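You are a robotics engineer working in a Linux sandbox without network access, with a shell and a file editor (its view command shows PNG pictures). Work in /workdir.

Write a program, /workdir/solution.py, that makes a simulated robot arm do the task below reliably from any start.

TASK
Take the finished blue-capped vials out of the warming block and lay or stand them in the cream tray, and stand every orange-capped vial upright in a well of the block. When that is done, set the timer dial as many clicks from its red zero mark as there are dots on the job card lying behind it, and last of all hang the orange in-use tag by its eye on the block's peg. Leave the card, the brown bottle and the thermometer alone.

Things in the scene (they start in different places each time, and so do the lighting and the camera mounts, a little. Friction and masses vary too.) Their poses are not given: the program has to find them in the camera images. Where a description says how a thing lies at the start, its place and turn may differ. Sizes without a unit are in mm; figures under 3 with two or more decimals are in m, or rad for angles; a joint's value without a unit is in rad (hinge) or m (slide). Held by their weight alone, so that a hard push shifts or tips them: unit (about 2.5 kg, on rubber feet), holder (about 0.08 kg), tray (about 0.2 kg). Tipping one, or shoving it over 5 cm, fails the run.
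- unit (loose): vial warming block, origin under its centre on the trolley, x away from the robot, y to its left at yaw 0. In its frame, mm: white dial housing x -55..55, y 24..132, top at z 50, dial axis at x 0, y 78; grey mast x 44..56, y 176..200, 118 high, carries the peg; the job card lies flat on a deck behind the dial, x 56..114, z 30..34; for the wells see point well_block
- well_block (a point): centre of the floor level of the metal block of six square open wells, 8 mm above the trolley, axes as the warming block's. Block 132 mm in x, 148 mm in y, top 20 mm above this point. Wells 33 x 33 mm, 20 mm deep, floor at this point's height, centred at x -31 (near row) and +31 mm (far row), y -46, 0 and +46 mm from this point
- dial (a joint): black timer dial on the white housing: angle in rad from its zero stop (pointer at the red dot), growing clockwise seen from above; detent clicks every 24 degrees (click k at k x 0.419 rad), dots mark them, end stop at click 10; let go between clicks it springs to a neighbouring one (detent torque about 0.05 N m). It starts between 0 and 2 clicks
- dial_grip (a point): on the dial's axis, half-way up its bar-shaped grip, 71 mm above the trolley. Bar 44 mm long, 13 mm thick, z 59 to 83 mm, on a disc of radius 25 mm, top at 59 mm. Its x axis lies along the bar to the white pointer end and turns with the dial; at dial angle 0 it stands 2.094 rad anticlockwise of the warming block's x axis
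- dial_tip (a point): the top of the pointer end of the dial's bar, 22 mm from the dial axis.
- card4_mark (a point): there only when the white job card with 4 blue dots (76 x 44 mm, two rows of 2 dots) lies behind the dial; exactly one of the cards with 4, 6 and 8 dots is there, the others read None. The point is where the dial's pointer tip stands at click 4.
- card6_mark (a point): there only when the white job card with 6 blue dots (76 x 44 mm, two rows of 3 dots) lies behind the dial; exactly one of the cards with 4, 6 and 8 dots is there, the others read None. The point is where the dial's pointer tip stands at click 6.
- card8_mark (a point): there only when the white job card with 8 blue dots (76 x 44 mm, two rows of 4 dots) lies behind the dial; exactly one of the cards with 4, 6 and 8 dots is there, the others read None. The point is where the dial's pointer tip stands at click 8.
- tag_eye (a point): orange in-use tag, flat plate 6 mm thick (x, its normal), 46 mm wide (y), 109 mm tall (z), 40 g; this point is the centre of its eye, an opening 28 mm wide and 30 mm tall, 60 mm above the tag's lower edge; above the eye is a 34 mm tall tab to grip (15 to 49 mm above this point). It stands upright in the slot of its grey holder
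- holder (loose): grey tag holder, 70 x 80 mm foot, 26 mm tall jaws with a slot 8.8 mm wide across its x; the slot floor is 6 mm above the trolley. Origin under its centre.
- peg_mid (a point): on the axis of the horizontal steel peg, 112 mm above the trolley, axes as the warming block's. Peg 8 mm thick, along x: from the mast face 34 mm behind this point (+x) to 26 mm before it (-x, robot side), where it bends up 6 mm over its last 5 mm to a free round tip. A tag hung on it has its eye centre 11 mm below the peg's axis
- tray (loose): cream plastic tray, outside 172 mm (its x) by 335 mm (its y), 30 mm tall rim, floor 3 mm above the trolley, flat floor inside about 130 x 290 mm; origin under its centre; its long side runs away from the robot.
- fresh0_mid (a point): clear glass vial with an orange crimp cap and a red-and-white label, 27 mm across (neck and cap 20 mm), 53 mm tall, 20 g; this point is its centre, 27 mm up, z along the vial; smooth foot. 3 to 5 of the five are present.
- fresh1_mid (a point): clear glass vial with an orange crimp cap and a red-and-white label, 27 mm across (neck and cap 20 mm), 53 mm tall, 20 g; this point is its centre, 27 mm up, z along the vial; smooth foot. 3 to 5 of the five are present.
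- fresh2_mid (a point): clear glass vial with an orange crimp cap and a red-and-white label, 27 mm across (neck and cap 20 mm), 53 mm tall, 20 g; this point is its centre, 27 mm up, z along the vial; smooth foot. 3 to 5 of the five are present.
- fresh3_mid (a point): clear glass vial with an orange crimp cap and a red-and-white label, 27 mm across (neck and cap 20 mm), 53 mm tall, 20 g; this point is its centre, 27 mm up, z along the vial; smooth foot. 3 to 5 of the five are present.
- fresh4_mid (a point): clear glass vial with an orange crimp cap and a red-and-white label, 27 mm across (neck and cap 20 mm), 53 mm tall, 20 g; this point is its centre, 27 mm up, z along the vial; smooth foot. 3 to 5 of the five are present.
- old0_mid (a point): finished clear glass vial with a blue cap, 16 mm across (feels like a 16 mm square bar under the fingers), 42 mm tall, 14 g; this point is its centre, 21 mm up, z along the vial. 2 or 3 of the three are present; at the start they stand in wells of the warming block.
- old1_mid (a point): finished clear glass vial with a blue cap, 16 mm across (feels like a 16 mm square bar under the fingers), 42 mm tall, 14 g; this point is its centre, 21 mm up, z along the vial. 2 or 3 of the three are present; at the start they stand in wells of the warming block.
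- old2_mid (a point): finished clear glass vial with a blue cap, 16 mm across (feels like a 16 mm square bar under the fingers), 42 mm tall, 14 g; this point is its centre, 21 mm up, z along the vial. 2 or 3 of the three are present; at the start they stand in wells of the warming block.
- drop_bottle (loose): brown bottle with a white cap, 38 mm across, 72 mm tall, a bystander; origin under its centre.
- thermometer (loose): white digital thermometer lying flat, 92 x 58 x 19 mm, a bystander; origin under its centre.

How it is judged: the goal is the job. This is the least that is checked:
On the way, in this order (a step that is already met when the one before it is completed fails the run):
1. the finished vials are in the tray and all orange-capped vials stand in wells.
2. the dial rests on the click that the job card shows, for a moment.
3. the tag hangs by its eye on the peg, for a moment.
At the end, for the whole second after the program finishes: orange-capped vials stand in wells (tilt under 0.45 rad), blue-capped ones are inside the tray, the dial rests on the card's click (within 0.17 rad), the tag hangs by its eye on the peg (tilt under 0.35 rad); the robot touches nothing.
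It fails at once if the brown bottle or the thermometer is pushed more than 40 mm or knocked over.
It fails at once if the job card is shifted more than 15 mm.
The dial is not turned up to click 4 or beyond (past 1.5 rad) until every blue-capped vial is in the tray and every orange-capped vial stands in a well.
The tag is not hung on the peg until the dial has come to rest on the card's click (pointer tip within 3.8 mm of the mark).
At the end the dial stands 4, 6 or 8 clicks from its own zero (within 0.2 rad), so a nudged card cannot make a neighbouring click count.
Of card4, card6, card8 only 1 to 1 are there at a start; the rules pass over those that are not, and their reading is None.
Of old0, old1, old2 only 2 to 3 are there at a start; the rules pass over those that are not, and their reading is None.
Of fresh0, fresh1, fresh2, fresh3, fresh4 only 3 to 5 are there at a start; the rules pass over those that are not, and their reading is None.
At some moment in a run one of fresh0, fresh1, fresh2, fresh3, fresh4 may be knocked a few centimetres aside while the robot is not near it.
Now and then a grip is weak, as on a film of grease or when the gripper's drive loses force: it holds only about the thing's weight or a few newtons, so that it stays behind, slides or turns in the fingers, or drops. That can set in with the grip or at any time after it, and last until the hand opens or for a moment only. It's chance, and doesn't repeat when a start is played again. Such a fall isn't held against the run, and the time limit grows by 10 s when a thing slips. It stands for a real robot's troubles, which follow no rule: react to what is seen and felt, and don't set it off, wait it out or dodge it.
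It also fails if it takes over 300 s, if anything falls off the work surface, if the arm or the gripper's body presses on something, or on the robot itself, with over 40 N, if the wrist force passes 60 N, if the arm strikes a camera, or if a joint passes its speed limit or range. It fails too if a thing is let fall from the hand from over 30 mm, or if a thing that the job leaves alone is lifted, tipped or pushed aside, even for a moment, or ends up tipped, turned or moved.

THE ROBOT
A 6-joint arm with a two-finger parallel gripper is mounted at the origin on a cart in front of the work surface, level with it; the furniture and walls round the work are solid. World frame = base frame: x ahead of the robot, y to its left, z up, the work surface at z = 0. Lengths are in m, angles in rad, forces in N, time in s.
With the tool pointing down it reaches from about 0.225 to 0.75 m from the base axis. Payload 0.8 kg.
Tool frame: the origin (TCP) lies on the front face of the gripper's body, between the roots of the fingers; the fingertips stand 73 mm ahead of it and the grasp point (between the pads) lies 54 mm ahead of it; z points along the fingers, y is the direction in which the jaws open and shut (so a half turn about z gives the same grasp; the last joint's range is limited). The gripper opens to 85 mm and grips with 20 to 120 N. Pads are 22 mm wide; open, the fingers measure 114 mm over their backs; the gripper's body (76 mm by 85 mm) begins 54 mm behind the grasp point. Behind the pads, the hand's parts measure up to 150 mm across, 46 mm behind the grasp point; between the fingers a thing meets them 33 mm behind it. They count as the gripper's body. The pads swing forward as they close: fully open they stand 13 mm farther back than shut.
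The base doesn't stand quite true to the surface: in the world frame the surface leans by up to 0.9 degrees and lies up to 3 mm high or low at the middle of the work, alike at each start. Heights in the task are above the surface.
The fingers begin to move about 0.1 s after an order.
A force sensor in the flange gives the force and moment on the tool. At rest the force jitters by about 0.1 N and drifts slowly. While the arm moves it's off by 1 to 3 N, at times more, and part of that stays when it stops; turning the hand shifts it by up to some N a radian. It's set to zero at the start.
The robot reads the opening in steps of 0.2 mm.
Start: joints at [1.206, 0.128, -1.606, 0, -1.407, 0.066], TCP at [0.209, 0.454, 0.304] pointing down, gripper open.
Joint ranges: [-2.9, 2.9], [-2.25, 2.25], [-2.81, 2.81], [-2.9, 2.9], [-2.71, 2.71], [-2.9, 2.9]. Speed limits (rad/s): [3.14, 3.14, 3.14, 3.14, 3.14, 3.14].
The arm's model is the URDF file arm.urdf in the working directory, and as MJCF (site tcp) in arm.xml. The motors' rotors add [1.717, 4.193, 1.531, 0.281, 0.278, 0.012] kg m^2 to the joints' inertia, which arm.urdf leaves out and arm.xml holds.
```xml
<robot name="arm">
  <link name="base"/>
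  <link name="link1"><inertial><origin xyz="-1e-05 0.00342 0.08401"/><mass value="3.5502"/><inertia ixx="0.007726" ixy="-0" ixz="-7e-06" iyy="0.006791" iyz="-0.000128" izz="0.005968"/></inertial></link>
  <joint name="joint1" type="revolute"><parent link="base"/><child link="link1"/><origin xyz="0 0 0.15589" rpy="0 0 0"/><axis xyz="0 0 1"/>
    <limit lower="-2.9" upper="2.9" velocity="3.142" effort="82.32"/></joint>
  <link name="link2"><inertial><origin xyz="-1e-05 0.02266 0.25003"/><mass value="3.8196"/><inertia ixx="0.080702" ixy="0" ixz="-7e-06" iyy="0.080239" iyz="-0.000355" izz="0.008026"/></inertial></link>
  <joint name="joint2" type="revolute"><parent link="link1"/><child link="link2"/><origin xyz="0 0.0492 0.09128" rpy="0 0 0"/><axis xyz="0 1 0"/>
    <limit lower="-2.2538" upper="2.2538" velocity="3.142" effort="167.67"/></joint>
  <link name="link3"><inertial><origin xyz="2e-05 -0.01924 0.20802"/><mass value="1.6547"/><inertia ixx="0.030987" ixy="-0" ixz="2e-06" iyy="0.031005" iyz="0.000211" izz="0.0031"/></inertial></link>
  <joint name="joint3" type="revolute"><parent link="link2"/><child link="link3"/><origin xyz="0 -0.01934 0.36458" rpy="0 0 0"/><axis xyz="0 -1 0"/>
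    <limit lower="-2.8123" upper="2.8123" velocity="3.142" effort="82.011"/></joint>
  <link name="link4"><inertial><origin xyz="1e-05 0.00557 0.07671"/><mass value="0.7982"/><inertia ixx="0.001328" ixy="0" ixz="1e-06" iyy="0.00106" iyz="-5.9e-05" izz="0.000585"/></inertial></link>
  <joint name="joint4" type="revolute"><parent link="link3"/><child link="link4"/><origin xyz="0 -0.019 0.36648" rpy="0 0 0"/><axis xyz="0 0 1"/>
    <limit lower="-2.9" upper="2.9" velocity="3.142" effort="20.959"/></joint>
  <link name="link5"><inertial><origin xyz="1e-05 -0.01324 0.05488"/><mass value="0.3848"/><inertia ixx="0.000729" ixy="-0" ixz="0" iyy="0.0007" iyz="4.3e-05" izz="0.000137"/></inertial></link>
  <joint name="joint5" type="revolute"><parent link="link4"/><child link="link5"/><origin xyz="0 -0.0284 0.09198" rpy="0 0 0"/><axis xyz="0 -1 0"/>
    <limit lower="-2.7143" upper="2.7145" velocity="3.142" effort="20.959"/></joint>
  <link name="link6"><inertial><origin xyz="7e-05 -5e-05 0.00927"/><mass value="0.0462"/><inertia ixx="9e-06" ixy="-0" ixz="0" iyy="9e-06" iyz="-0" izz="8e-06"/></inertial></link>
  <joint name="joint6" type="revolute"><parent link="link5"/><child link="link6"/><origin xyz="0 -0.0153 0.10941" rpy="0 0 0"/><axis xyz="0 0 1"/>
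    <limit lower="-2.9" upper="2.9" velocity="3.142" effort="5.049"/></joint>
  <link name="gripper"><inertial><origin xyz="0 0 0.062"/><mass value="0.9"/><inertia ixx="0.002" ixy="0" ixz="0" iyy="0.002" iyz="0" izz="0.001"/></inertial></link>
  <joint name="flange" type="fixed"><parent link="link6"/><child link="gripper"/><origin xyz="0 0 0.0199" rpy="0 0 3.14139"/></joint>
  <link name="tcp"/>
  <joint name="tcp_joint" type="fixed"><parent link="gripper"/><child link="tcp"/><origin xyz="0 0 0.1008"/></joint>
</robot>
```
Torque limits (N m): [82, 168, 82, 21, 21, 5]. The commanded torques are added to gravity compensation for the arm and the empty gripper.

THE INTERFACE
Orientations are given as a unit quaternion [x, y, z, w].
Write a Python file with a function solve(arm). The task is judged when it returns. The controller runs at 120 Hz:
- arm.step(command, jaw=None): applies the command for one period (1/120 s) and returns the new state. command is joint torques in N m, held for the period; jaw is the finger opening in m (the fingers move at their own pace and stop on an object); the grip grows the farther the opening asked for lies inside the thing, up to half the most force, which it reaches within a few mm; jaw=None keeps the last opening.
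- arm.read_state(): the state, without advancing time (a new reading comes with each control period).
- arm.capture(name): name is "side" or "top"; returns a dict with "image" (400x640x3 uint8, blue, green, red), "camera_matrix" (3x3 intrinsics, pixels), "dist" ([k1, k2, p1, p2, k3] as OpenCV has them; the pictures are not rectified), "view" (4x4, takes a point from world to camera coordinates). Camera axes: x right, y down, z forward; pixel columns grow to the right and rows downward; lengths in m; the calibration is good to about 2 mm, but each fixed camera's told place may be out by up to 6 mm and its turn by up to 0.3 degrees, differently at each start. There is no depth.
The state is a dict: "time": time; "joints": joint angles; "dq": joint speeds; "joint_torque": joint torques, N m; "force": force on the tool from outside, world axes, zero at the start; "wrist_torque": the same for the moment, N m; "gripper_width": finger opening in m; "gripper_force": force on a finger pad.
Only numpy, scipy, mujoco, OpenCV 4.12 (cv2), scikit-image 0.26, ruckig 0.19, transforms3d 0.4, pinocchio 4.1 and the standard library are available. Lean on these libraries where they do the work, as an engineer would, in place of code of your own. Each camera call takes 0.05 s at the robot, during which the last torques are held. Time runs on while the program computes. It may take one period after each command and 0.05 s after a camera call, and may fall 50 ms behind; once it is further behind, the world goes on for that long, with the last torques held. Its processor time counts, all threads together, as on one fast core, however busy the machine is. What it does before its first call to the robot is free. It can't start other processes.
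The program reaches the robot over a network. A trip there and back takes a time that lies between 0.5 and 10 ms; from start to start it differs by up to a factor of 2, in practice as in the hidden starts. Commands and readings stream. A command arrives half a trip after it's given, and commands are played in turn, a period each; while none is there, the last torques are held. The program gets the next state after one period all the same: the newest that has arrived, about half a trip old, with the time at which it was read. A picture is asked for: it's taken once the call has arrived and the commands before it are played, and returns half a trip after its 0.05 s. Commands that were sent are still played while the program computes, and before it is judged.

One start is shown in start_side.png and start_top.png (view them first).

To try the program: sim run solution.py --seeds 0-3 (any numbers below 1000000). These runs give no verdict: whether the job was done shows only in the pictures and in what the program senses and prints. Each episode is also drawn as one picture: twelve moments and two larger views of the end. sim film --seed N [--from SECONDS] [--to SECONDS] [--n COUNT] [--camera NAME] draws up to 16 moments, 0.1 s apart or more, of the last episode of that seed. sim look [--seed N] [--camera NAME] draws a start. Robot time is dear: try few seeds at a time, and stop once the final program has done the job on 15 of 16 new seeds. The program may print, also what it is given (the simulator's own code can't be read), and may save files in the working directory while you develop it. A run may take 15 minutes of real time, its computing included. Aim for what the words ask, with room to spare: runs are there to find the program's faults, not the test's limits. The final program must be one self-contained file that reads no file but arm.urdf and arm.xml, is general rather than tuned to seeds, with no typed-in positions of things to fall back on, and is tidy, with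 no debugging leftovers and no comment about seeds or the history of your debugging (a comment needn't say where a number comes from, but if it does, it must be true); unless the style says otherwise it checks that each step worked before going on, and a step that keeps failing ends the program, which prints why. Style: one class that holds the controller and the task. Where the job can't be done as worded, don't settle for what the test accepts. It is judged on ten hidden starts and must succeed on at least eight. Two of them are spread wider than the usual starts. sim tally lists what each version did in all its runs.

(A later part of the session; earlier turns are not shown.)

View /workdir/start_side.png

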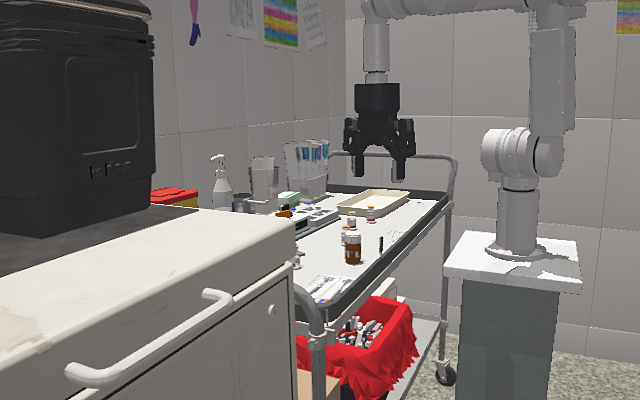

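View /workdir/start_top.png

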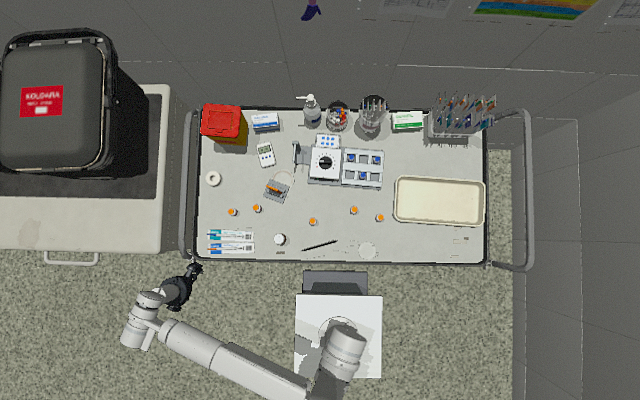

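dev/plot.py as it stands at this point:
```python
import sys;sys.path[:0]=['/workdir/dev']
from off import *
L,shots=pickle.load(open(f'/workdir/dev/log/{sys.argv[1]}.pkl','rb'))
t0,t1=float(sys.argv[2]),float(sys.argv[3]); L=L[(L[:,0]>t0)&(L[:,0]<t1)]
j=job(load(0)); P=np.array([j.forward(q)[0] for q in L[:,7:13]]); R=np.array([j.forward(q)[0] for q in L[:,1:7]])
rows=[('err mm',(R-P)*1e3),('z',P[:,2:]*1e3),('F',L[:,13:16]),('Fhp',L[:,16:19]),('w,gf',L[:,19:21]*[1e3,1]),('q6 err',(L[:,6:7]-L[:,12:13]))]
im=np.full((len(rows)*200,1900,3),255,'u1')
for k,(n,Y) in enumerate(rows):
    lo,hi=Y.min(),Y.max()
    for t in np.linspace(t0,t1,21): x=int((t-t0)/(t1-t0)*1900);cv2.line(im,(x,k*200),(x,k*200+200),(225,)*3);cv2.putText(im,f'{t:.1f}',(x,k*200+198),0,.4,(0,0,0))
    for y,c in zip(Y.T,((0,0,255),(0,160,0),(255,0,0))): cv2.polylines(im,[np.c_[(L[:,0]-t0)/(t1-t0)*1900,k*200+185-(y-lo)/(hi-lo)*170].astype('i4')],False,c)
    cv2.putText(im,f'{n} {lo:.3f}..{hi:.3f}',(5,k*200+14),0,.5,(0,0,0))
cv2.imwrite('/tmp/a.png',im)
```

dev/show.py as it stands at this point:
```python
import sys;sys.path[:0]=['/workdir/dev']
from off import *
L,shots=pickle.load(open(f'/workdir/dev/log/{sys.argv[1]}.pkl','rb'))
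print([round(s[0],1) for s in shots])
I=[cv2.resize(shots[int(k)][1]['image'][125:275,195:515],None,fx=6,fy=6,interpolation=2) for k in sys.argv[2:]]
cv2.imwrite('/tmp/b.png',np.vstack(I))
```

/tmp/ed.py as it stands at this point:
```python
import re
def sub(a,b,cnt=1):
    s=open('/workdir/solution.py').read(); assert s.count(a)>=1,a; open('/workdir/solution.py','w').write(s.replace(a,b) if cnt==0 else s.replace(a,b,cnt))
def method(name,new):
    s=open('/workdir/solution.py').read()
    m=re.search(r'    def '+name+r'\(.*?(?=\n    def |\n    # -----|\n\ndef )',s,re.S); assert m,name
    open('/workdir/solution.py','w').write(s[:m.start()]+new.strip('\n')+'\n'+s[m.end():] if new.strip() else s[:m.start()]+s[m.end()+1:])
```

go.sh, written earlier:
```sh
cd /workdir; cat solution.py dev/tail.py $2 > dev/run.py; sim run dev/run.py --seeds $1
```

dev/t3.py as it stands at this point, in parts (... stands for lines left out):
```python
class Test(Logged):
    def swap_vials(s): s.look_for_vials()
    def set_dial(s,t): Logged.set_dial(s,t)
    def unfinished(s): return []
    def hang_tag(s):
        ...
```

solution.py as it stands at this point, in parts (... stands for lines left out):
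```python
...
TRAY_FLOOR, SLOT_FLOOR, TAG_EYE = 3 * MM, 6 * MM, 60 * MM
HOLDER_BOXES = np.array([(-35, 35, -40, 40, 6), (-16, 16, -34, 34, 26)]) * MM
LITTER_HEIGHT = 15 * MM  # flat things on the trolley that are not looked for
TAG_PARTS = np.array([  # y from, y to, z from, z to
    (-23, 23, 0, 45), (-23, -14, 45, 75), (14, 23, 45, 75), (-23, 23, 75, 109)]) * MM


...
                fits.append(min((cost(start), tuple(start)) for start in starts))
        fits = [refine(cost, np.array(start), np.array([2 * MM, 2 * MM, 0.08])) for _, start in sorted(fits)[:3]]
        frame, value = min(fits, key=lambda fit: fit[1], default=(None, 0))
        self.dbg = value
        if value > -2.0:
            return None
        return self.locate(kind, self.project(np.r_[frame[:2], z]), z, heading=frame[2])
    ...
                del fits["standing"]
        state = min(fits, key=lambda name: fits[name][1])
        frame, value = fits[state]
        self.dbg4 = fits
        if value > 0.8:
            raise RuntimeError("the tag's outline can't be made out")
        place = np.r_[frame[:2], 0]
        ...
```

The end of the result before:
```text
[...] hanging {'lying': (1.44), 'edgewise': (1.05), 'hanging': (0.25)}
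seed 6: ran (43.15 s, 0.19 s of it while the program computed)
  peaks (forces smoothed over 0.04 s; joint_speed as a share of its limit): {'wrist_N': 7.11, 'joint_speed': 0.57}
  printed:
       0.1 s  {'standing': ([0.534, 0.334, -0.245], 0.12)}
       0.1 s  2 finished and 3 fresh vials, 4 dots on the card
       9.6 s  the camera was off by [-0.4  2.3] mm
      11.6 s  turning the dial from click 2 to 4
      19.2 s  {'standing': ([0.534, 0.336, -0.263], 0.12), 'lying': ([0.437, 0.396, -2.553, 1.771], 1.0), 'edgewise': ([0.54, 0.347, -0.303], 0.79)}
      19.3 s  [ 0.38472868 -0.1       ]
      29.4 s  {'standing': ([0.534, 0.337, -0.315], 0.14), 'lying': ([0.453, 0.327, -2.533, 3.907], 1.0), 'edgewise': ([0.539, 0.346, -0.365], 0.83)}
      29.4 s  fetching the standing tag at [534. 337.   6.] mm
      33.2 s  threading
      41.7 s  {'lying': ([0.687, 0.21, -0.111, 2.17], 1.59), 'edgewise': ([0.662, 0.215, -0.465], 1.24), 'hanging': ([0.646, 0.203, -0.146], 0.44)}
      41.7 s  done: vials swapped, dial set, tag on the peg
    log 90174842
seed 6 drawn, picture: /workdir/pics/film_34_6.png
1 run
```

```bash
cd /workdir; python dev/plot.py 90174842 20 28; sed -i 's/def set_dial(s,t): Logged.set_dial(s,t)/def set_dial(s,t): pass/' dev/t3.py;  bash dev/go.sh 6 dev/t3.py | cut -c1-220;  python dev/show.py 90174842 2 -1
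```

View /tmp/a.png

View /tmp/b.png

```text
seed 6: ran (54.62 s, 0.18 s of it while the program computed)
  peaks (forces smoothed over 0.04 s; joint_speed as a share of its limit): {'wrist_N': 15.22, 'joint_speed': 0.56}
  printed:
    Traceback (most recent call last):
      File "/workdir/dev/run.py", line 1157, in solve
        try: job.run()
             ~~~~~~~^^
      File "/workdir/dev/run.py", line 1134, in run
        raise RuntimeError("the last look shows a vial or the dial out of place")
    RuntimeError: the last look shows a vial or the dial out of place
       0.1 s  {'standing': ([0.534, 0.334, -0.245], 0.12)}
       0.1 s  2 finished and 3 fresh vials, 4 dots on the card
       9.5 s  the camera was off by [-0.4  2.3] mm
      11.6 s  {'standing': ([0.534, 0.336, -0.248], 0.12), 'lying': ([0.632, 0.356, -0.832, -2.156], 1.0), 'edgewise': ([0.54, 0.347, -0.302], 0.79)}
      11.7 s  [ 0.38472868 -0.1       ]
      24.7 s  {'standing': ([0.343, -0.061, -0.151], 0.97), 'lying': ([0.331, -0.065, -3.139, 0.025], 0.25), 'edgewise': ([0.33, -0.046, 1.585], 0.68)}
      24.7 s  fetching the lying tag at [331. -65.   0.] mm
      35.9 s  {'standing': ([0.422, 0.088, -1.521], 0.94), 'lying': ([0.425, 0.102, 1.533, 0.003], 0.14), 'edgewise': ([0.427, 0.1, 0.177], 0.9)}
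      35.9 s  the tag is not on the peg yet
      35.9 s  fetching the lying tag at [425. 102.   0.] mm
      41.4 s  threading
      53.2 s  {'lying': ([0.692, 0.21, -0.111, 1.496], 1.49), 'edgewise': ([0.667, 0.212, -0.426], 1.19), 'hanging': ([0.651, 0.203, -0.123], 0.41)}
    log 90174842
seed 6 drawn, picture: /workdir/pics/film_35_6.png
1 run
[0.1, 11.6, 24.7, 35.9, 53.2]
```

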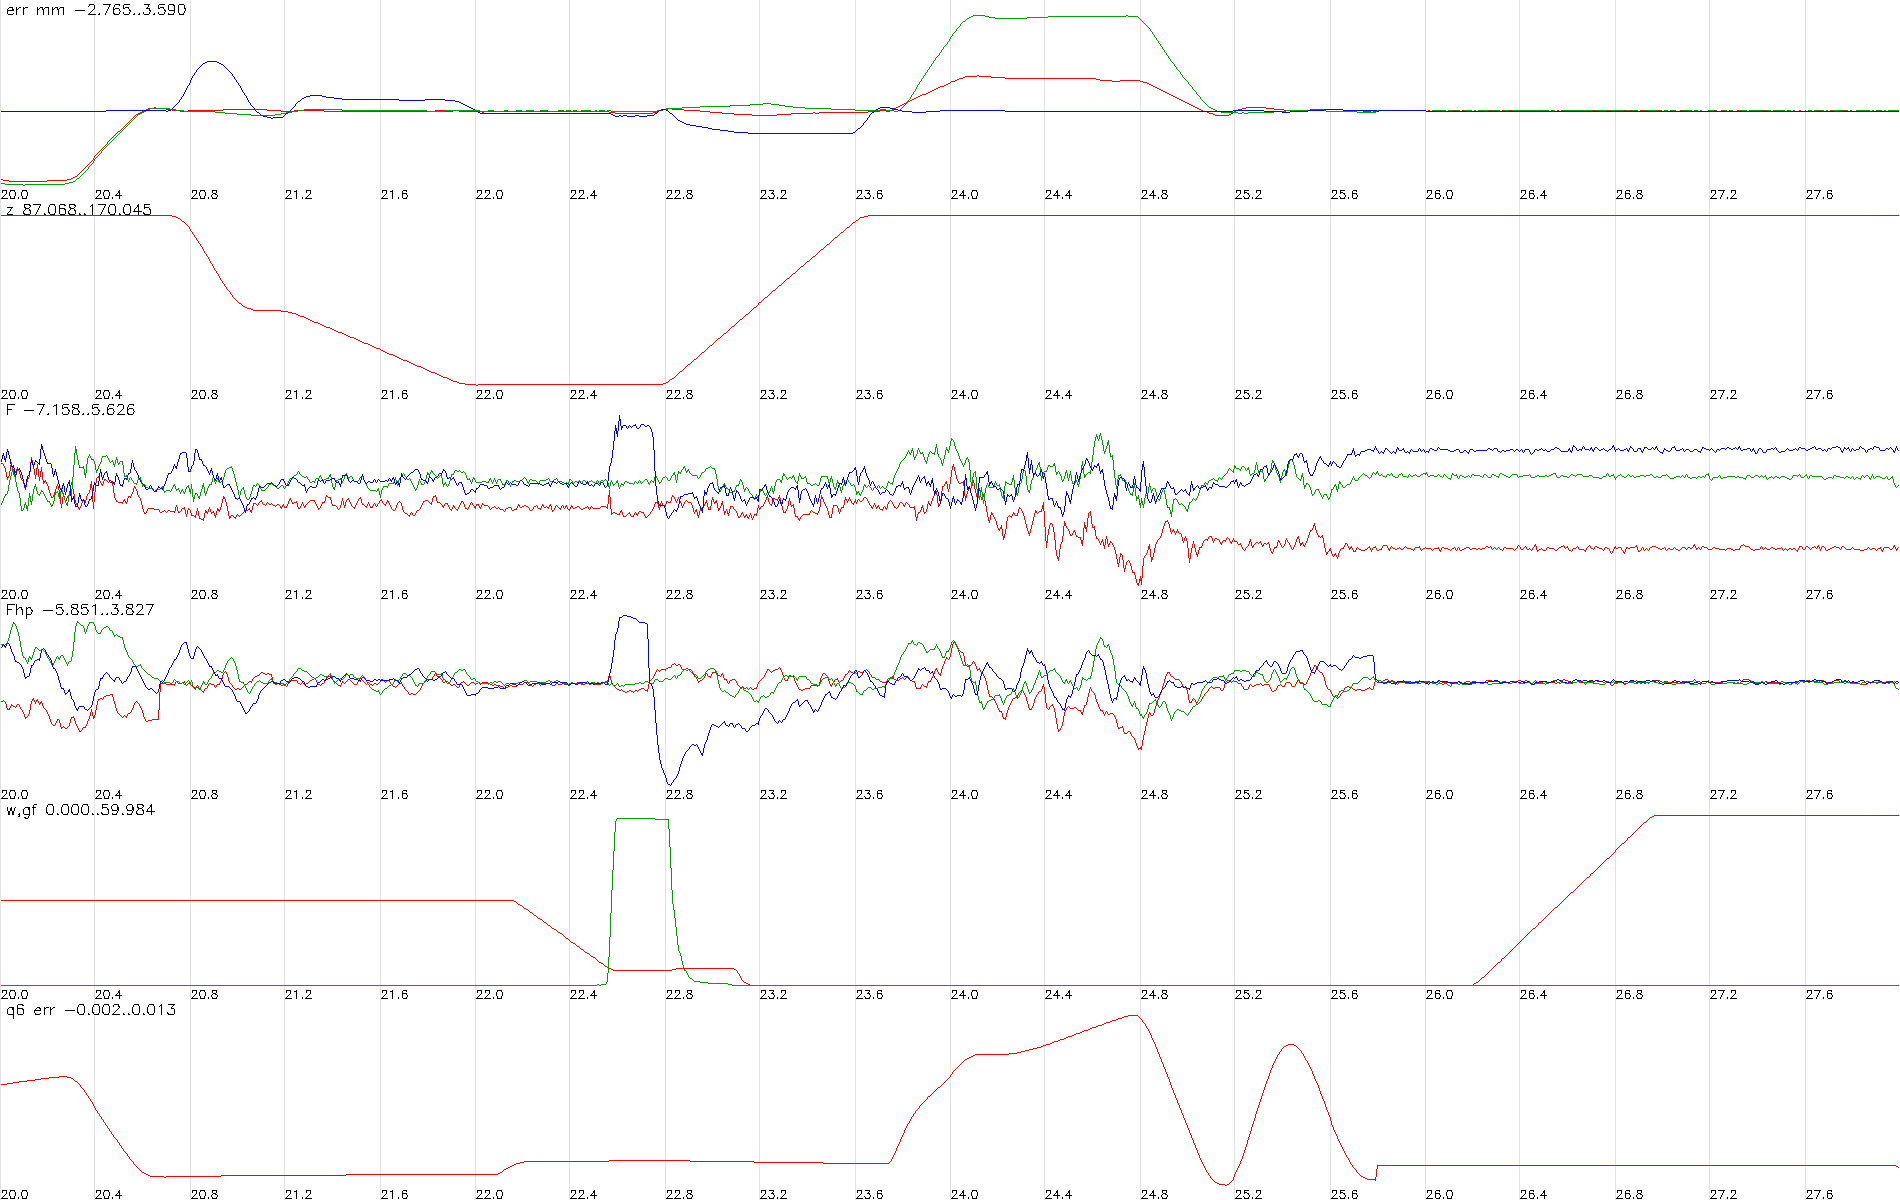

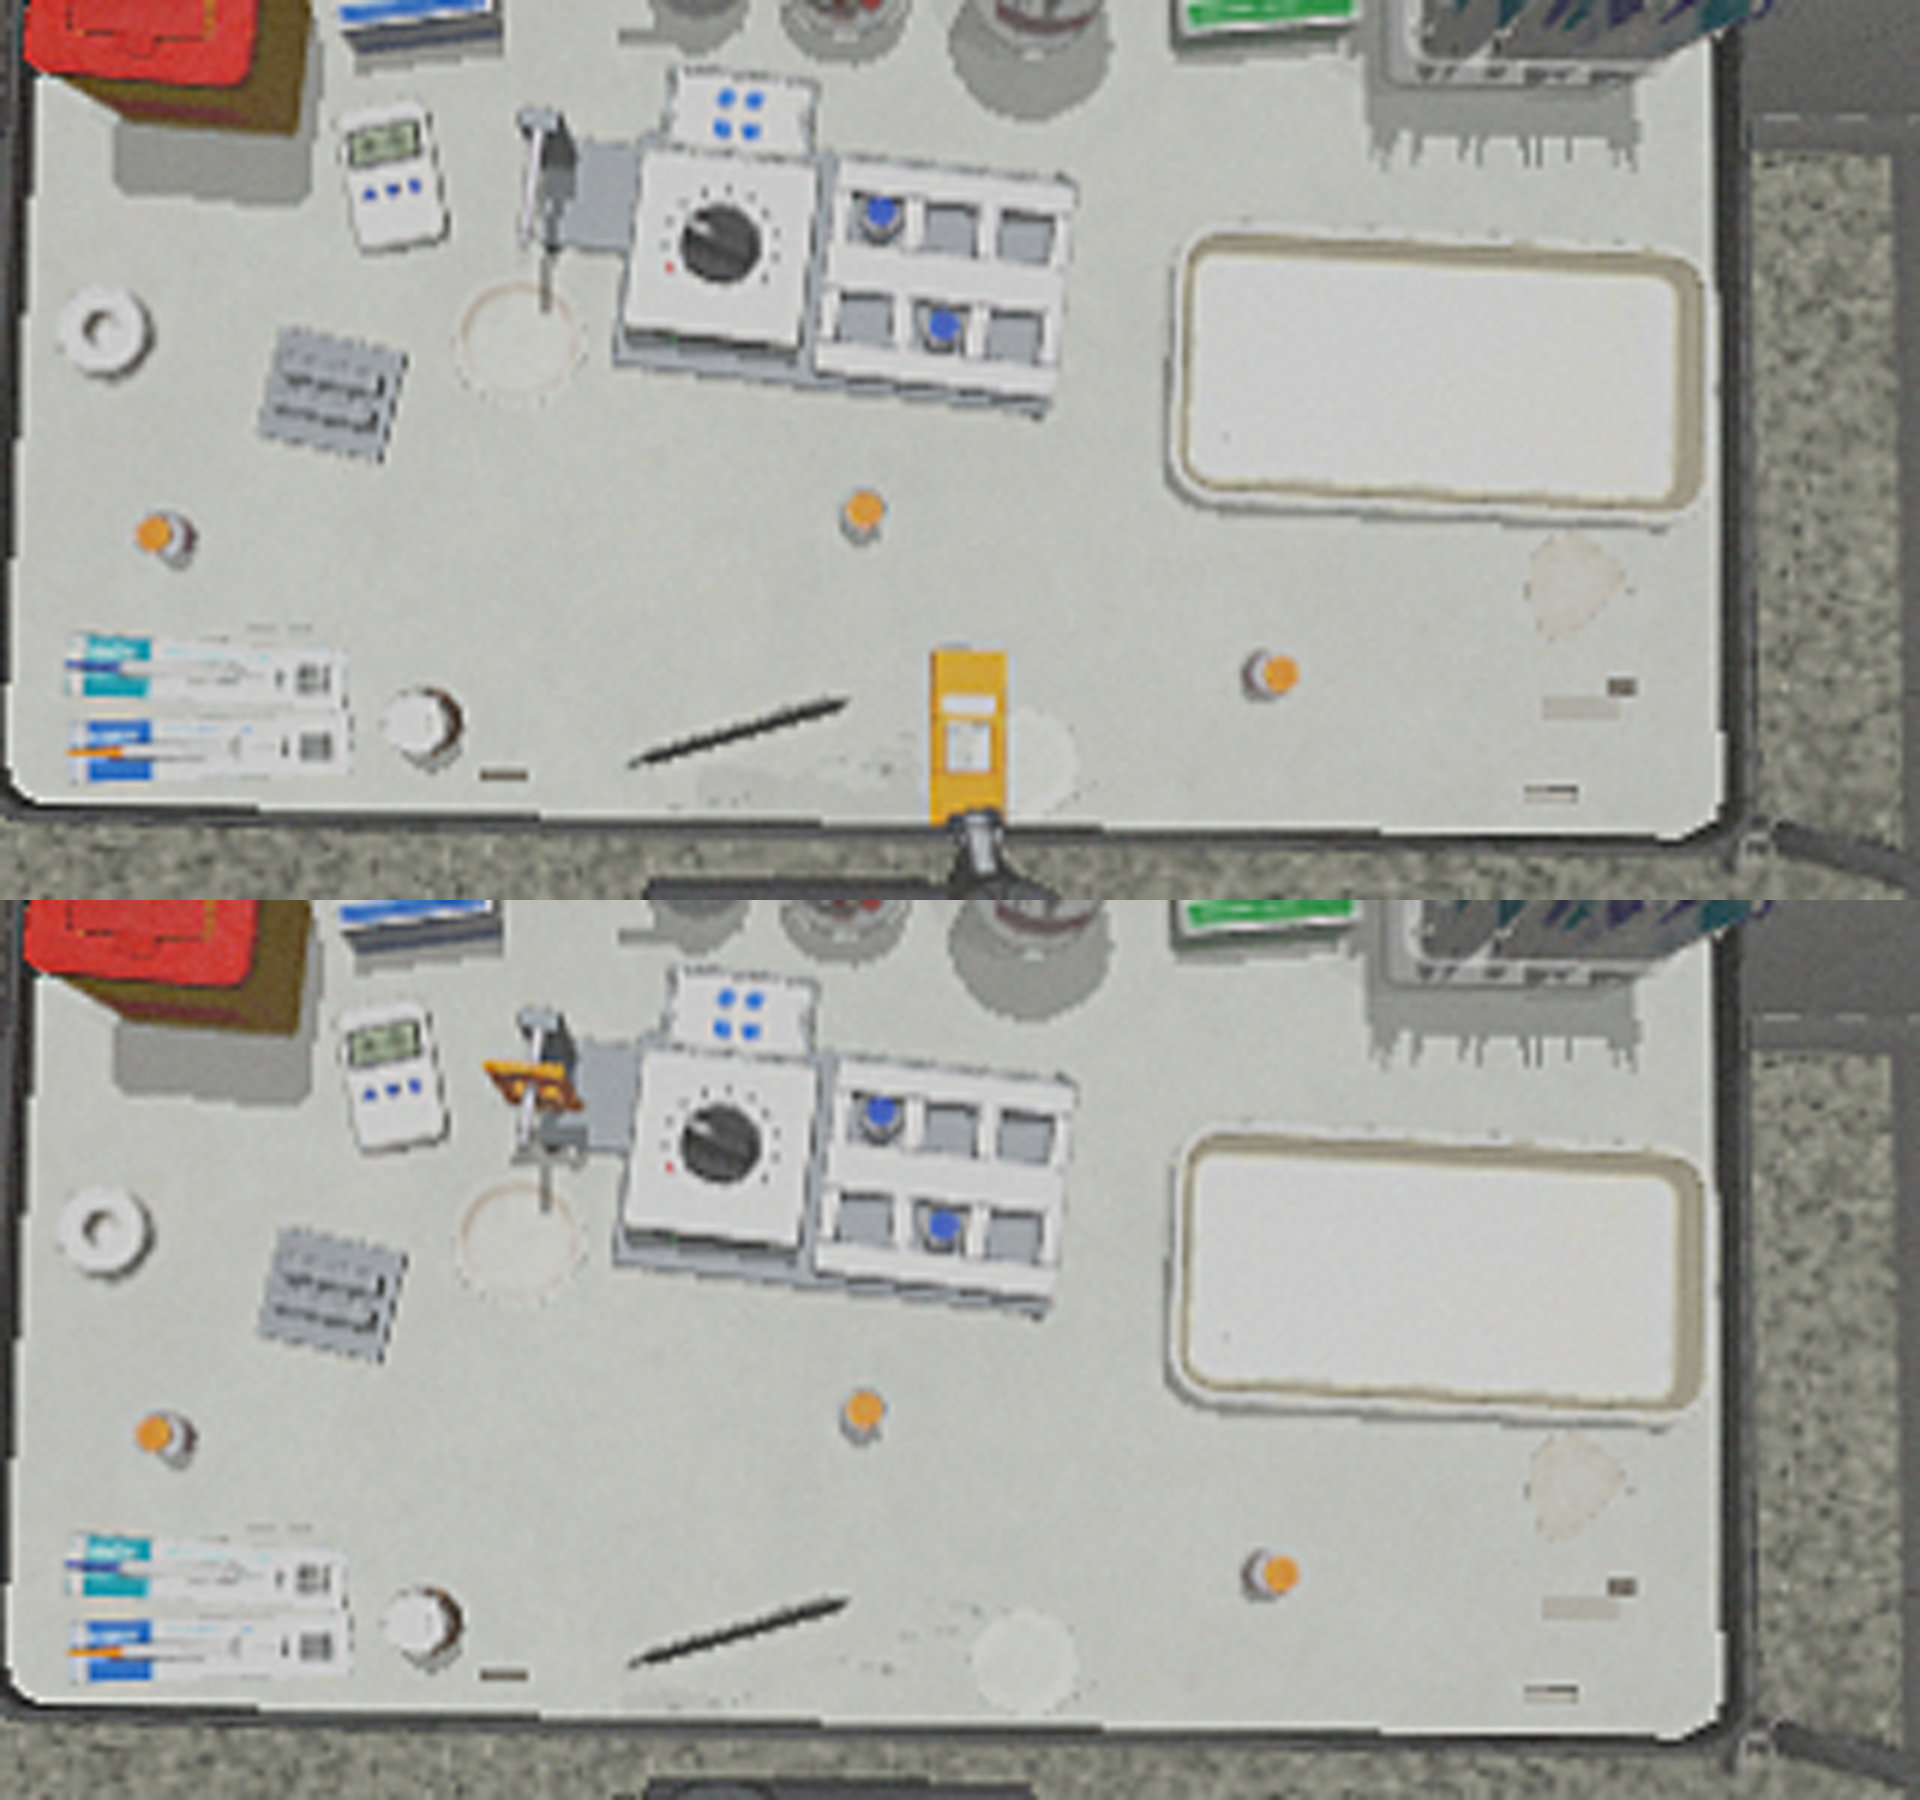

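```bash
cd /workdir; cat > /tmp/p.py <<'E'
from ed import *
sub("        self.dbg = value\n","");sub("        self.dbg4 = fits\n","")
sub('''TAG_PARTS = np.array([  # y from, y to, z from, z to
    (-23, 23, 0, 45), (-23, -14, 45, 75), (14, 23, 45, 75), (-23, 23, 75, 109)]) * MM''','''TAG_PARTS = np.array([  # the orange round its white stripe and its eye: y from, y to, z from, z to
    (-23, 23, 0, 28), (-23, -16, 28, 39), (16, 23, 28, 39), (-23, 23, 39, 45),
    (-23, -14, 45, 75), (14, 23, 45, 75), (-23, 23, 75, 109)]) * MM''')
E
PYTHONPATH=/tmp python /tmp/p.py; sed -n 1,560p solution.py
```

```text
"""Swap the vials in a warming block, set its timer dial and hang the in-use tag.

Things are found in the top camera's picture. Touching the trolley and the dial housing
then levels the working frame and takes out the camera's offset. Every action is followed
by a new look, so a vial that was knocked aside or dropped is picked up where it is.

A pose is (x, y, z, yaw, tilt) of the point between the shut fingertips: yaw is the
direction in which the jaws open, tilt a turn about that direction away from straight
down. Lengths are in m, angles in rad.
"""
import cv2
import mujoco
import numpy as np
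from ruckig import InputParameter, Ruckig, Trajectory
from scipy.interpolate import CubicSpline
from scipy.optimize import minimize
from scipy.spatial import KDTree
from scipy.spatial.transform import Rotation

MM = 1e-3
DT = 1 / 120

# Arm and hand
BANDWIDTH = 28.0
DRY_FRICTION = np.array([1.0, 2.0, 1.1, 0.27, 0.28, 0.06])
VISCOUS_FRICTION = np.array([1.2, 2.5, 1.4, 0.25, 0.27, 0.1])
JOINT_SPEED = 1.8
JOINT_MARGIN = 0.08
TIP = 73 * MM
PAD_HALF_WIDTH = 11 * MM
TRAVEL_Z = 170 * MM
PARK_RADIUS = 0.245
REACH = 0.76
MAX_FAILURES = 10

# Mounting calibration, measured by touch: the work surface in the base frame is
# z = SURFACE_SLOPE . (x, y) + SURFACE_HEIGHT.
SURFACE_SLOPE, SURFACE_HEIGHT = (0.0110, 0.0007), -5.8 * MM

# Warming block, in its own frame
WELLS = np.array([(x, y - 60) for x in (31, -31) for y in (-46, 0, 46)]) * MM
WELL_FLOOR, BLOCK_TOP, HOUSING_TOP = 8 * MM, 28 * MM, 50 * MM
DIAL_Y, DIAL_ZERO, CLICK = 78 * MM, 2.094, 0.419
PEG = np.array([10, 188, 112]) * MM
UNIT_BOXES = np.array([  # x from, x to, y from, y to, top
    (-76, 68, -136, 138, 8), (-66, 66, -134, 14, 28), (-55, 55, 24, 132, 50),
    (56, 114, 34, 122, 34), (-10, 58, 138, 200, 8), (-24, 24, 54, 102, 83),
    (44, 56, 176, 200, 118), (-22, 44, 184, 192, 120)]) * MM
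BLOCK, HOUSING, DECK = UNIT_BOXES[1:4]
UNIT_LEDGES = UNIT_BOXES[:5]  # the parts that a dropped thing can lie on

# Loose things
WIDTH = {"fresh": 27 * MM, "old": 16 * MM, "tag": 46 * MM}
LENGTH = {"fresh": 53 * MM, "old": 42 * MM, "tag": 109 * MM}
THICKNESS = {"fresh": 27 * MM, "old": 16 * MM, "tag": 6 * MM}
GRIP = {"fresh": 25 * MM, "old": 25 * MM, "tag": 81 * MM}  # fingertips above the foot, upright
SLANT_GRIP = {"fresh": 17 * MM, "tag": 84 * MM}  # the same when it was picked up lying
CAP_WIDTH, CAP_GRIP = 20 * MM, 43 * MM
VIAL_STRIPES = {  # along a lying vial from its centre: label's band, label, neck, crimp, cap
    "fresh": np.array([-13.5, -1, 14, 20.5, 25.5]) * MM,
    "old": np.array([-12.5, -2, 10, 16.5, 21]) * MM}
TRAY_FLOOR, SLOT_FLOOR, TAG_EYE = 3 * MM, 6 * MM, 60 * MM
HOLDER_BOXES = np.array([(-35, 35, -40, 40, 6), (-16, 16, -34, 34, 26)]) * MM
LITTER_HEIGHT = 15 * MM  # flat things on the trolley that are not looked for
TAG_PARTS = np.array([  # the orange round its white stripe and its eye: y from, y to, z from, z to
    (-23, 23, 0, 28), (-23, -16, 28, 39), (16, 23, 28, 39), (-23, 23, 39, 45),
    (-23, -14, 45, 75), (14, 23, 45, 75), (-23, 23, 75, 109)]) * MM


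def rot_z(angle):
    c, s = np.cos(angle), np.sin(angle)
    return np.array([[c, -s, 0], [s, c, 0], [0, 0, 1]])


def tool_axes(yaw, tilt):
    """Tool orientation; a positive tilt swings the fingers towards the tool's x axis."""
    c, s = np.cos(tilt), np.sin(tilt)
    return rot_z(yaw) @ np.array([[0, 1, 0], [c, 0, s], [s, 0, -c]])


def to_world(frame, points):
    """Takes points out of a level frame, given as (x, y, yaw)."""
    return np.asarray(points, float) @ rot_z(frame[2]).T + [frame[0], frame[1], 0]


def to_frame(frame, points):
    return (np.asarray(points, float) - [frame[0], frame[1], 0]) @ rot_z(frame[2])


def direction(angle):
    return np.array([np.cos(angle), np.sin(angle), 0])


def bearing(point):
    return np.arctan2(point[1], point[0])


def wrist_angle(point, yaw):
    """The last joint's angle with the tool pointing down."""
    return bearing(point) - yaw - np.pi / 2


def wrap(angle, period=2 * np.pi):
    return (angle + period / 2) % period - period / 2


def grid(x0, x1, y0, y1, z, step):
    """Level grid of points, of shape (rows along x, columns along y, 3)."""
    x, y = np.meshgrid(np.linspace(x0, x1, round((x1 - x0) / step) + 1),
                       np.linspace(y0, y1, round((y1 - y0) / step) + 1), indexing="ij")
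    return np.stack([x, y, np.full_like(x, z)], -1)


def slab(x0, x1, y0, y1, z):
    return grid(x0, x1, y0, y1, z, 8 * MM).reshape(-1, 3)


def outline(x0, x1, y0, y1, z, step=3 * MM):
    """Points on a rectangle's sides, short of its corners, and their outward normals."""
    rows = [(x, y, z, n, 0, 0) for x, n in ((x0, -1), (x1, 1))
            for y in np.arange(y0 + step, y1 - step, step)]
    rows += [(x, y, z, 0, n, 0) for y, n in ((y0, -1), (y1, 1))
             for x in np.arange(x0 + step, x1 - step, step)]
    return np.hsplit(np.array(rows), 2)


def circle(centre, radius, z, count=12):
    a = np.arange(count) * 2 * np.pi / count
    return np.c_[centre[0] + radius * np.cos(a), centre[1] + radius * np.sin(a), np.full(count, z)]


def refine(cost, start, steps):
    """Local minimum of cost near start, and its value."""
    n = len(steps)
    result = minimize(lambda u: cost(start + u * steps), np.zeros(n), method="Nelder-Mead",
                      options={"initial_simplex": np.vstack([np.zeros(n), np.eye(n)]),
                               "xatol": 0.03, "fatol": 1e-3, "maxfev": 80 * n})
    return start + result.x * steps, result.fun


def tip_setback(opening):
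    """How far the fingertips stand behind their shut position (four-bar linkage)."""
    return 56.9 * MM - np.sqrt((57.15 * MM) ** 2 - (opening / 2 - 4.9 * MM) ** 2)


class VialJob:
    """The arm's controller, the vision and the task."""

    def __init__(self, arm):
        self.arm = arm
        self.model = mujoco.MjModel.from_xml_path("arm.xml")
        self.model.opt.gravity[:] = 0
        lean = Rotation.from_rotvec((SURFACE_SLOPE[1], -SURFACE_SLOPE[0], 0))
        self.model.body_pos[1] = lean.inv().apply(self.model.body_pos[1] - (0, 0, SURFACE_HEIGHT))
        self.model.body_quat[1] = lean.inv().as_quat(scalar_first=True)
        self.camera_fix = np.eye(4)
        self.camera_fix[:3, :3], self.camera_fix[2, 3] = lean.as_matrix(), SURFACE_HEIGHT
        self.data = mujoco.MjData(self.model)
        self.inertia = np.zeros((6, 6))
        self.state = arm.read_state()
        self.q_ref = np.array(self.state["joints"])
        self.integral = np.zeros(6)
        self.force = self.force_bias = np.array(self.state["force"])
        self.jaw = self.jaw_goal = 85 * MM
        self.jaw_speed = 0.2
        self.held_width = None
        tip, axes = self.forward(self.q_ref)
        self.pose = np.r_[tip, np.arctan2(axes[1, 1], axes[0, 1]), 0]
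        self.shot = self.image = self.grey = self.warmth = self.orange = self.blue = self.pink = None
        self.unit = self.tray = self.holder = self.bottle = self.tag = None
        self.scenery = None  # pixels that are coloured but belong to no vial and not to the tag
        self.first_image = None
        self.counts = {}
        self.vials = []
        self.failures = 0
        self.misses = 0  # failed grasps in a row at a lying thing

    def report(self, text):
        print(f"{self.state['time']:6.1f} s  {text}")

    # ---------------------------------------------------------------- control

    def forward(self, q):
        self.data.qpos[:] = q
        mujoco.mj_kinematics(self.model, self.data)
        axes = self.data.site_xmat[0].reshape(3, 3).copy()
        return self.data.site_xpos[0] + TIP * axes[:, 2], axes

    def inverse(self, pose, q):
        """Joint angles for a pose by Newton steps from q, or None."""
        goal = tool_axes(*pose[3:])
        jacobian, quat, turn = np.zeros((6, 6)), np.zeros(4), np.zeros(3)
        for _ in range(40):
            tip, axes = self.forward(q)
            mujoco.mju_mat2Quat(quat, (goal @ axes.T).ravel())
            mujoco.mju_quat2Vel(turn, quat, 1.0)
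            error = np.concatenate([pose[:3] - tip, turn])
            if error @ error < 1e-12:
                return q
            mujoco.mj_comPos(self.model, self.data)
            mujoco.mj_jac(self.model, self.data, jacobian[:3], jacobian[3:], tip,
                          self.model.site_bodyid[0])
            step = np.linalg.solve(jacobian.T @ jacobian + 1e-6 * np.eye(6), jacobian.T @ error)
            q = q + step * min(1.0, 0.4 / np.abs(step).max())
        return None

    def joint_path(self, start, goal, q, knots=13):
        """Joint angles along the straight line between two poses, or None if the arm can't follow it."""
        path = []
        for pose in np.linspace(start, goal, knots):
            q = self.inverse(pose, q)
            if q is None or np.any(np.abs(q) > self.model.jnt_range[:, 1] - JOINT_MARGIN):
                return None
            path.append(q)
        return np.array(path) if np.abs(np.diff(path, axis=0)).max() < 0.6 else None

    def reachable(self, *poses):
        """Tells whether the arm can go from where it is through the poses."""
        q = self.q_ref
        for start, goal in zip((self.pose, *poses), poses):
            path = self.joint_path(start, goal, q)
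            if path is None:
                return False
            q = path[-1]
        return True

    def tick(self, dq=np.zeros(6), ddq=np.zeros(6)):
        """One period of computed-torque control towards q_ref."""
        error = self.q_ref - self.state["joints"]
        self.data.qpos[:], self.data.qvel[:] = self.state["joints"], dq
        mujoco.mj_forward(self.model, self.data)
        mujoco.mj_fullM(self.model, self.data, self.inertia)
        spring = self.inertia @ (BANDWIDTH ** 2 * error)
        self.integral = np.clip(self.integral + 6 * DT * spring, -1.5 * DRY_FRICTION, 1.5 * DRY_FRICTION)
        torque = (self.inertia @ (ddq + 1.6 * BANDWIDTH * (dq - self.state["dq"])) + spring
                  + self.integral + self.data.qfrc_bias
                  + DRY_FRICTION * np.tanh(dq / 0.005) + VISCOUS_FRICTION * dq)
        self.send(torque)

    def send(self, torque):
        self.jaw += np.clip(self.jaw_goal - self.jaw, -self.jaw_speed * DT, self.jaw_speed * DT)
        self.state = self.arm.step(torque, self.jaw)
        self.force = self.force + 0.4 * (self.state["force"] - self.force)
        self.force_bias = self.force_bias + DT / 0.5 * (self.force - self.force_bias)

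    def hold(self, seconds):
        for _ in range(round(seconds / DT)):
            self.tick()

    def relax(self):
        """Leaves the arm to gravity compensation and joint friction, ready for a long computation."""
        self.hold(0.1)
        self.integral[:] = 0
        self.send(np.zeros(6))

    def slipped(self):
        """The fingers have shut further: the thing is gone, or a vial has slid down to its cap."""
        return self.held_width is not None and self.state["gripper_width"] < self.held_width - 2.5 * MM

    def move(self, goal, speed=0.45, accel=1.5, guard=None):
        """Straight move. With a guard, a sudden force above it or a slip stops it and it returns False."""
        start, goal = self.pose, np.array(goal, float)
        path = self.joint_path(start, goal, self.q_ref)
        if path is None:
            raise RuntimeError(f"pose {goal.round(3)} is out of the arm's range")
        path += np.outer(np.linspace(1, 0, len(path)), self.q_ref - path[0])
        spline = CubicSpline(np.linspace(0, 1, len(path)), path)
        length = max(np.linalg.norm(goal[:3] - start[:3]), 0.1 * MM)
        turn = max(np.abs(np.diff(path, axis=0)).max() * (len(path) - 1), 1e-4)
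        request, profile = InputParameter(1), Trajectory(1)
        request.current_position, request.target_position = [0.0], [1.0]
        request.max_velocity = [min(speed / length, JOINT_SPEED / turn)]
        request.max_acceleration = [min(accel / length, 6.0 / turn)]
        request.max_jerk = [10 * request.max_acceleration[0]]
        Ruckig(1).calculate(request, profile)
        if guard:  # the sensor's offset turns with the hand
            guard += 10 * min(np.abs(goal - start)[3:].sum(), 1.2)
        self.force_bias = self.force
        for t in np.arange(DT, profile.duration + DT, DT):
            (s,), (ds,), (dds,) = profile.at_time(min(t, profile.duration))
            self.q_ref, slope = spline(s), spline(s, 1)
            self.tick(slope * ds, slope * dds + spline(s, 2) * ds ** 2)
            if guard and (np.linalg.norm(self.force - self.force_bias) > guard or self.slipped()):
                self.q_ref = np.array(self.state["joints"])
                self.pose = np.r_[self.forward(self.q_ref)[0], (start + s * (goal - start))[3:]]
                self.hold(0.1)
                return False
        self.pose = goal
        return True

    def shift(self, offset, **motion):
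        return self.move(self.pose + np.r_[offset, 0, 0], **motion)

    def move_z(self, z, **motion):
        return self.shift((0, 0, z - self.pose[2]), **motion)

    def feel(self, offset, guard=3.5):
        """Creeps by offset at most. Returns True on contact."""
        self.hold(0.1)
        return not self.shift(offset, speed=0.02, accel=0.2, guard=guard)

    def best_yaw(self, point, yaw, then_turn=0.0):
        """Of the half turns of yaw that give the same grasp, the one that suits the last joint."""
        def cost(option):
            wrist = wrist_angle(point, option)
            worst = max(abs(wrist), abs(wrist - then_turn))
            return abs(option - self.pose[3]) + 100 * max(0.0, worst - 2.2)
        return min((wrap(yaw, np.pi) + k * np.pi for k in range(-3, 3)), key=cost)

    def easy_yaw(self, point):
        """The present yaw, or the nearest one that keeps the last joint well in range at a point."""
        wrist = wrist_angle(point, self.pose[3])
        return self.pose[3] + wrist - np.clip(wrist, -2.3, 2.3)

    def travel(self, goal, opening=None):
        """Takes the empty hand over everything to above the goal, pointing down."""
        if self.pose[2] < TRAVEL_Z - MM:
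            self.move_z(TRAVEL_Z)
        self.tilt(0.0)
        if opening is not None:
            self.jaw_goal, self.jaw_speed = opening, 0.2
        self.move(np.r_[goal[:2], TRAVEL_Z, goal[3], 0])
        if opening is not None:
            self.set_jaw(opening)

    def tilt(self, angle):
        if abs(angle - self.pose[4]) > 1e-3:
            self.move(np.r_[self.pose[:4], angle])

    def set_jaw(self, opening, speed=0.2):
        """Moves the fingers and returns their opening once they have stopped."""
        self.jaw_goal, self.jaw_speed = opening, speed
        self.jaw = self.state["gripper_width"]
        widths = []
        while len(widths) < 300:
            self.tick()
            widths.append(self.state["gripper_width"])
            there = abs(widths[-1] - opening) < MM and self.jaw == opening
            stalled = len(widths) > 36 and np.ptp(widths[-18:]) < 0.5 * MM
            if there or stalled:
                break
        return widths[-1]

    def grasp(self, width):
        """Shuts the hand. Opens it again and returns False unless it firmly holds about the width expected."""
        opening = self.jaw_goal
        found, force = self.set_jaw(0.0, speed=0.06), self.state["gripper_force"]
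        if not max(width - 5.5 * MM, 2 * MM) < found < width + 4 * MM or force < 15:
            self.report(f"poor grasp: {found / MM:.1f} mm for {width / MM:.0f} mm, with {force:.0f} N")
            self.release(opening)
            return False
        self.held_width = found
        return True

    def release(self, opening):
        self.held_width = None
        self.set_jaw(opening, speed=0.08)

    # ----------------------------------------------------------------- vision

    def look(self, side=None):
        """Draws the arm back out of the top camera's way and takes a picture."""
        side = np.clip(bearing(self.pose), -0.6, 0.6) if side is None else side
        spot = PARK_RADIUS * direction(side)
        self.travel(np.r_[spot, self.easy_yaw(spot)])
        self.take_picture()

    def take_picture(self):
        """Takes a top picture, balances its white on the trolley and splits it into colour channels."""
        self.relax()
        self.shot = self.arm.capture("top")
        image = self.shot["image"].astype(np.float32)
        trolley = np.median(self.sample(image, self.workspace(0.0, 20 * MM)), axis=(0, 1))
        self.image = image * (190 / trolley)
        b, g, r = cv2.split(self.image)
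        self.grey = (b + g + r) / 3
        self.warmth = (r - b) / (r + b + 30)
        self.orange = np.maximum(self.warmth, 0) * ((r > g) & (g - b > 0.12 * (r - b)))
        blue = np.maximum(b - np.maximum(r, g), 0) / (b + r + 30)
        self.blue = np.maximum(blue - np.minimum(cv2.blur(blue, (15, 15)), 0.04), 0)
        self.pink = np.maximum(np.minimum(r - g, 4 * (b - g)), 0) / (r + g + 30)
        if self.scenery is not None:
            for channel, mask in zip((self.orange, self.blue, self.pink), self.scenery):
                channel[mask] = 0

    def view(self):
        return self.shot["view"] @ self.camera_fix

    def project(self, points):
        view = self.view()
        local = points @ view[:3, :3].T + view[:3, 3]
        xy = local[..., :2] / local[..., 2:]
        r2 = (xy * xy).sum(-1, keepdims=True)
        k1, k2, _, _, k3 = self.shot["dist"]
        matrix = self.shot["camera_matrix"]
        return xy * (1 + r2 * (k1 + r2 * (k2 + r2 * k3))) * np.diag(matrix)[:2] + matrix[:2, 2]

    def unproject(self, pixel, z):
        """The point at height z that a pixel shows."""
        xy = cv2.undistortPoints(np.array([[pixel]], float), self.shot["camera_matrix"], self.shot["dist"])
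        camera = np.linalg.inv(self.view())
        ray = camera[:3, :3] @ np.r_[xy.ravel(), 1]
        return camera[:3, 3] + ray * (z - camera[2, 3]) / ray[2]

    def sample(self, channel, points):
        """A channel of the picture at the places where points appear."""
        pixels = self.project(points).astype(np.float32)
        values = cv2.remap(channel, pixels.reshape(-1, pixels.shape[-2], 2), None, cv2.INTER_LINEAR)
        return values.reshape(pixels.shape[:-1] + channel.shape[2:])

    def blobs(self, channel, floor):
        """Patches within reach where a colour channel exceeds floor, with their width and length."""
        count, labels = cv2.connectedComponents((channel > floor).astype(np.uint8))
        rows, columns = np.nonzero(labels)
        names, found = labels[rows, columns], []
        for label in range(1, count):
            pixels = np.c_[columns[names == label], rows[names == label]]
            values = channel[pixels[:, 1], pixels[:, 0]]
            if len(values) < 2 or values.max() < 1.7 * floor:
                continue
            full = np.percentile(values, 75)
            weights = np.minimum(values / full, 1)
            centre = np.average(pixels, axis=0, weights=weights)
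            point = self.unproject(centre, 50 * MM)
            if point[0] > PARK_RADIUS and np.hypot(*point[:2]) < REACH:
                scale = np.linalg.norm(self.unproject(centre + (1, 0), 50 * MM) - point)
                spread, axes = np.linalg.eigh(np.cov(pixels.T, aweights=weights, bias=True))
                found.append({"centre": centre, "pixels": pixels, "full": full,
                              "size": 4 * scale * np.sqrt(np.maximum(spread, 0))})
        return found

    def workspace(self, z, step):
        return grid(PARK_RADIUS, REACH, -0.6, 0.6, z, step)

    def find_unit(self):
        """Finds the black dial on its white housing, then fits the housing's and the wells' edges."""
        points = self.workspace(60 * MM, 2 * MM)
        radius = np.hypot(*np.mgrid[-24:25, -24:25]) * 2 * MM
        ring, disc = (radius > 30 * MM) & (radius < 48 * MM), radius < 24 * MM
        contrast = cv2.filter2D(self.sample(self.grey, points), -1, ring / ring.sum() - disc / disc.sum())
        dial = points.reshape(-1, 3)[contrast.argmax()]
        faces = [outline(*BLOCK), outline(*HOUSING)]
        holes = [outline(x - 16.5 * MM, x + 16.5 * MM, y - 16.5 * MM, y + 16.5 * MM, BLOCK_TOP) for x, y in WELLS]
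        bright = np.vstack([p - 2 * MM * n for p, n in faces] + [p + 2 * MM * n for p, n in holes])
        dark = np.vstack([p + 2 * MM * n for p, n in faces] + [p - 2 * MM * n for p, n in holes])
        pairs = np.stack([bright, dark]) - (0, DIAL_Y, 0)

        def cost(frame):
            values = self.sample(self.grey, to_world(frame, pairs))
            return -np.tanh((values[0] - values[1]) / 60).mean()

        start = min((np.r_[dial[:2], yaw] for yaw in np.arange(-1.5, 1.5, 0.01)), key=cost)
        frame, value = refine(cost, start, np.array([2 * MM, 2 * MM, 0.015]))
        if value > -0.3:
            raise RuntimeError("the warming block is not to be seen")
        return np.r_[to_world(frame, (0, -DIAL_Y, 0))[:2], frame[2]]

    def find_tray(self):
        """Fits the tray's sloping walls, which are warmer in colour than the trolley round them."""
        wall = np.clip(self.warmth, 0, 0.1)
        places = self.workspace(20 * MM, 5 * MM)
        picture = self.sample(wall, places)
        points, normals = outline(-76 * MM, 76 * MM, -157 * MM, 157 * MM, 20 * MM, 10 * MM)
        bands = np.stack([points, points + 15 * MM * normals, points - 20 * MM * normals])
        weights = np.array([1.0, -0.75, -0.25])

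        def cost(frame):
            return -np.tanh(weights @ self.sample(wall, to_world(frame, bands)) / 0.04).mean()

        starts = []
        for yaw in np.arange(-np.pi / 2, np.pi / 2, 0.05):
            kernel = np.zeros((81, 81), np.float32)
            for band, weight in zip(bands, weights):
                cells = np.rint(band @ rot_z(yaw).T / (5 * MM)).astype(int) + 40
                np.add.at(kernel, (cells[:, 0], cells[:, 1]), weight)
            starts.append(np.r_[places.reshape(-1, 3)[cv2.filter2D(picture, -1, kernel).argmax(), :2], yaw])
        frame, value = refine(cost, min(starts, key=cost), np.array([4 * MM, 4 * MM, 0.03]))
        if value > -0.25:
            raise RuntimeError("the tray is not to be seen")
        return frame

    def find_bottle(self):
        """From above the bottle is a pale disc with a darker rim all round, brown on one side."""
        places = self.workspace(72 * MM, 2 * MM)
        grey = self.sample(self.grey, places)
        brown = self.sample(self.warmth * (self.grey < 130), places)
        disc = (np.hypot(*np.mgrid[-7:8, -7:8]) < 7).astype(np.uint8)
        pale = cv2.erode(grey, disc)
        tinted = cv2.dilate(np.abs(self.sample(self.warmth, places)), disc) > 0.15
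        darker, browner = np.zeros_like(grey), np.zeros_like(grey)
        for dx, dy, _ in circle((0, 0), 1, 0, 16):
            steps = [(-round(dx * r), -round(dy * r)) for r in (9, 10, 11, 12)]
            darker += np.tanh((pale - np.min([np.roll(grey, step, (0, 1)) for step in steps], 0)) / 30)
            browner += np.minimum(np.max([np.roll(brown, step, (0, 1)) for step in steps], 0), 0.25)
        score = darker / 16 + np.minimum(browner, 0.8)
        score[tinted | (pale < 150) | (np.hypot(places[..., 0], places[..., 1]) > REACH)] = -1
        return places.reshape(-1, 3)[score.argmax()]

    def read_card(self):
        dots = self.sample(self.blue, to_world(self.unit, grid(*DECK, MM))) > 0.17
        areas = cv2.connectedComponentsWithStats(dots.astype(np.uint8))[2][1:, cv2.CC_STAT_AREA]
        count = int(np.sum(areas > 15))
        if count not in (4, 6, 8):
            raise RuntimeError(f"the job card seems to show {count} dots")
        return count

    def read_dial(self):
        """The click at which the white pointer stands."""
        pointer = grid(8 * MM, 17 * MM, -2 * MM, 2 * MM, 83 * MM, MM)
        axis = to_world(self.unit, (0, DIAL_Y, 0))
        clicks = np.arange(-0.4, 10.45, 0.1)
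        shine = [self.sample(self.grey, to_world((*axis[:2], self.bar_yaw(k)), pointer)).mean() for k in clicks]
        return int(round(clicks[np.argmax(shine)]))

    def bar_yaw(self, click):
        return self.unit[2] + DIAL_ZERO - CLICK * click

    def in_tray(self, point):
        return bool(np.all(np.abs(to_frame(self.tray, point)[:2]) < (78 * MM, 159 * MM)))

    def floor_at(self, point):
        """Height of what a thing at this place rests on."""
        x, y, _ = to_frame(self.unit, point)
        tops = [top for x0, x1, y0, y1, top in UNIT_LEDGES if x0 < x < x1 and y0 < y < y1]
        if self.holder is not None and np.all(np.abs(to_frame(self.holder, point)[:2]) < (35 * MM, 40 * MM)):
            tops.append(SLOT_FLOOR)
        return max(tops + [TRAY_FLOOR * self.in_tray(point)])

    def locate(self, kind, pixel, height, heading=None):
        """Describes a thing from a pixel that shows its middle, at a height above what it rests on.

        heading is None for an upright thing, else the direction from its foot to its top.
        """
        floor = self.floor_at(self.unproject(pixel, height + 15 * MM))
        place = np.r_[self.unproject(pixel, floor + height)[:2], floor]
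        return {"kind": kind, "place": place, "heading": heading, "well": None, "pixel": pixel}

    def find_standing(self, kind):
        """Upright vials show their whole round cap."""
        channel, floor, narrowest = (self.orange, 0.18, 13 * MM) if kind == "fresh" else (self.blue, 0.1, 10.5 * MM)
        height, vials = LENGTH[kind] - 2 * MM, []
        for blob in self.blobs(channel, floor):
            if blob["size"][0] > narrowest and blob["size"][1] < 26 * MM and blob["full"] > 1.7 * floor:
                vial = self.locate(kind, blob["centre"], height)
                sunk = self.unproject(blob["centre"], WELL_FLOOR + height)
                gaps = np.abs(WELLS - to_frame(self.unit, sunk)[:2]).max(1)
                if gaps.min() < (14 * MM if kind == "fresh" else 21 * MM):
                    vial.update(well=int(gaps.argmin()), place=np.r_[sunk[:2], WELL_FLOOR])
                vials.append(vial)
        return vials

    def find_lying(self, kind, known):
        """The best match to a lying vial's stripes away from the known vials, or None."""
        band, cap = (self.pink, self.orange) if kind == "fresh" else (self.blue, self.blue)
        stripes, z = VIAL_STRIPES[kind], THICKNESS[kind] / 2
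        spans = np.array([0.35, 0.3, 0.12, 0.25, 0.27]) * WIDTH[kind]
        pattern = np.array([[(x, y, z) for y in np.linspace(-span, span, 5)] for x, span in zip(stripes, spans)])

        def cost(frame):
            points = to_world(frame, pattern)
```

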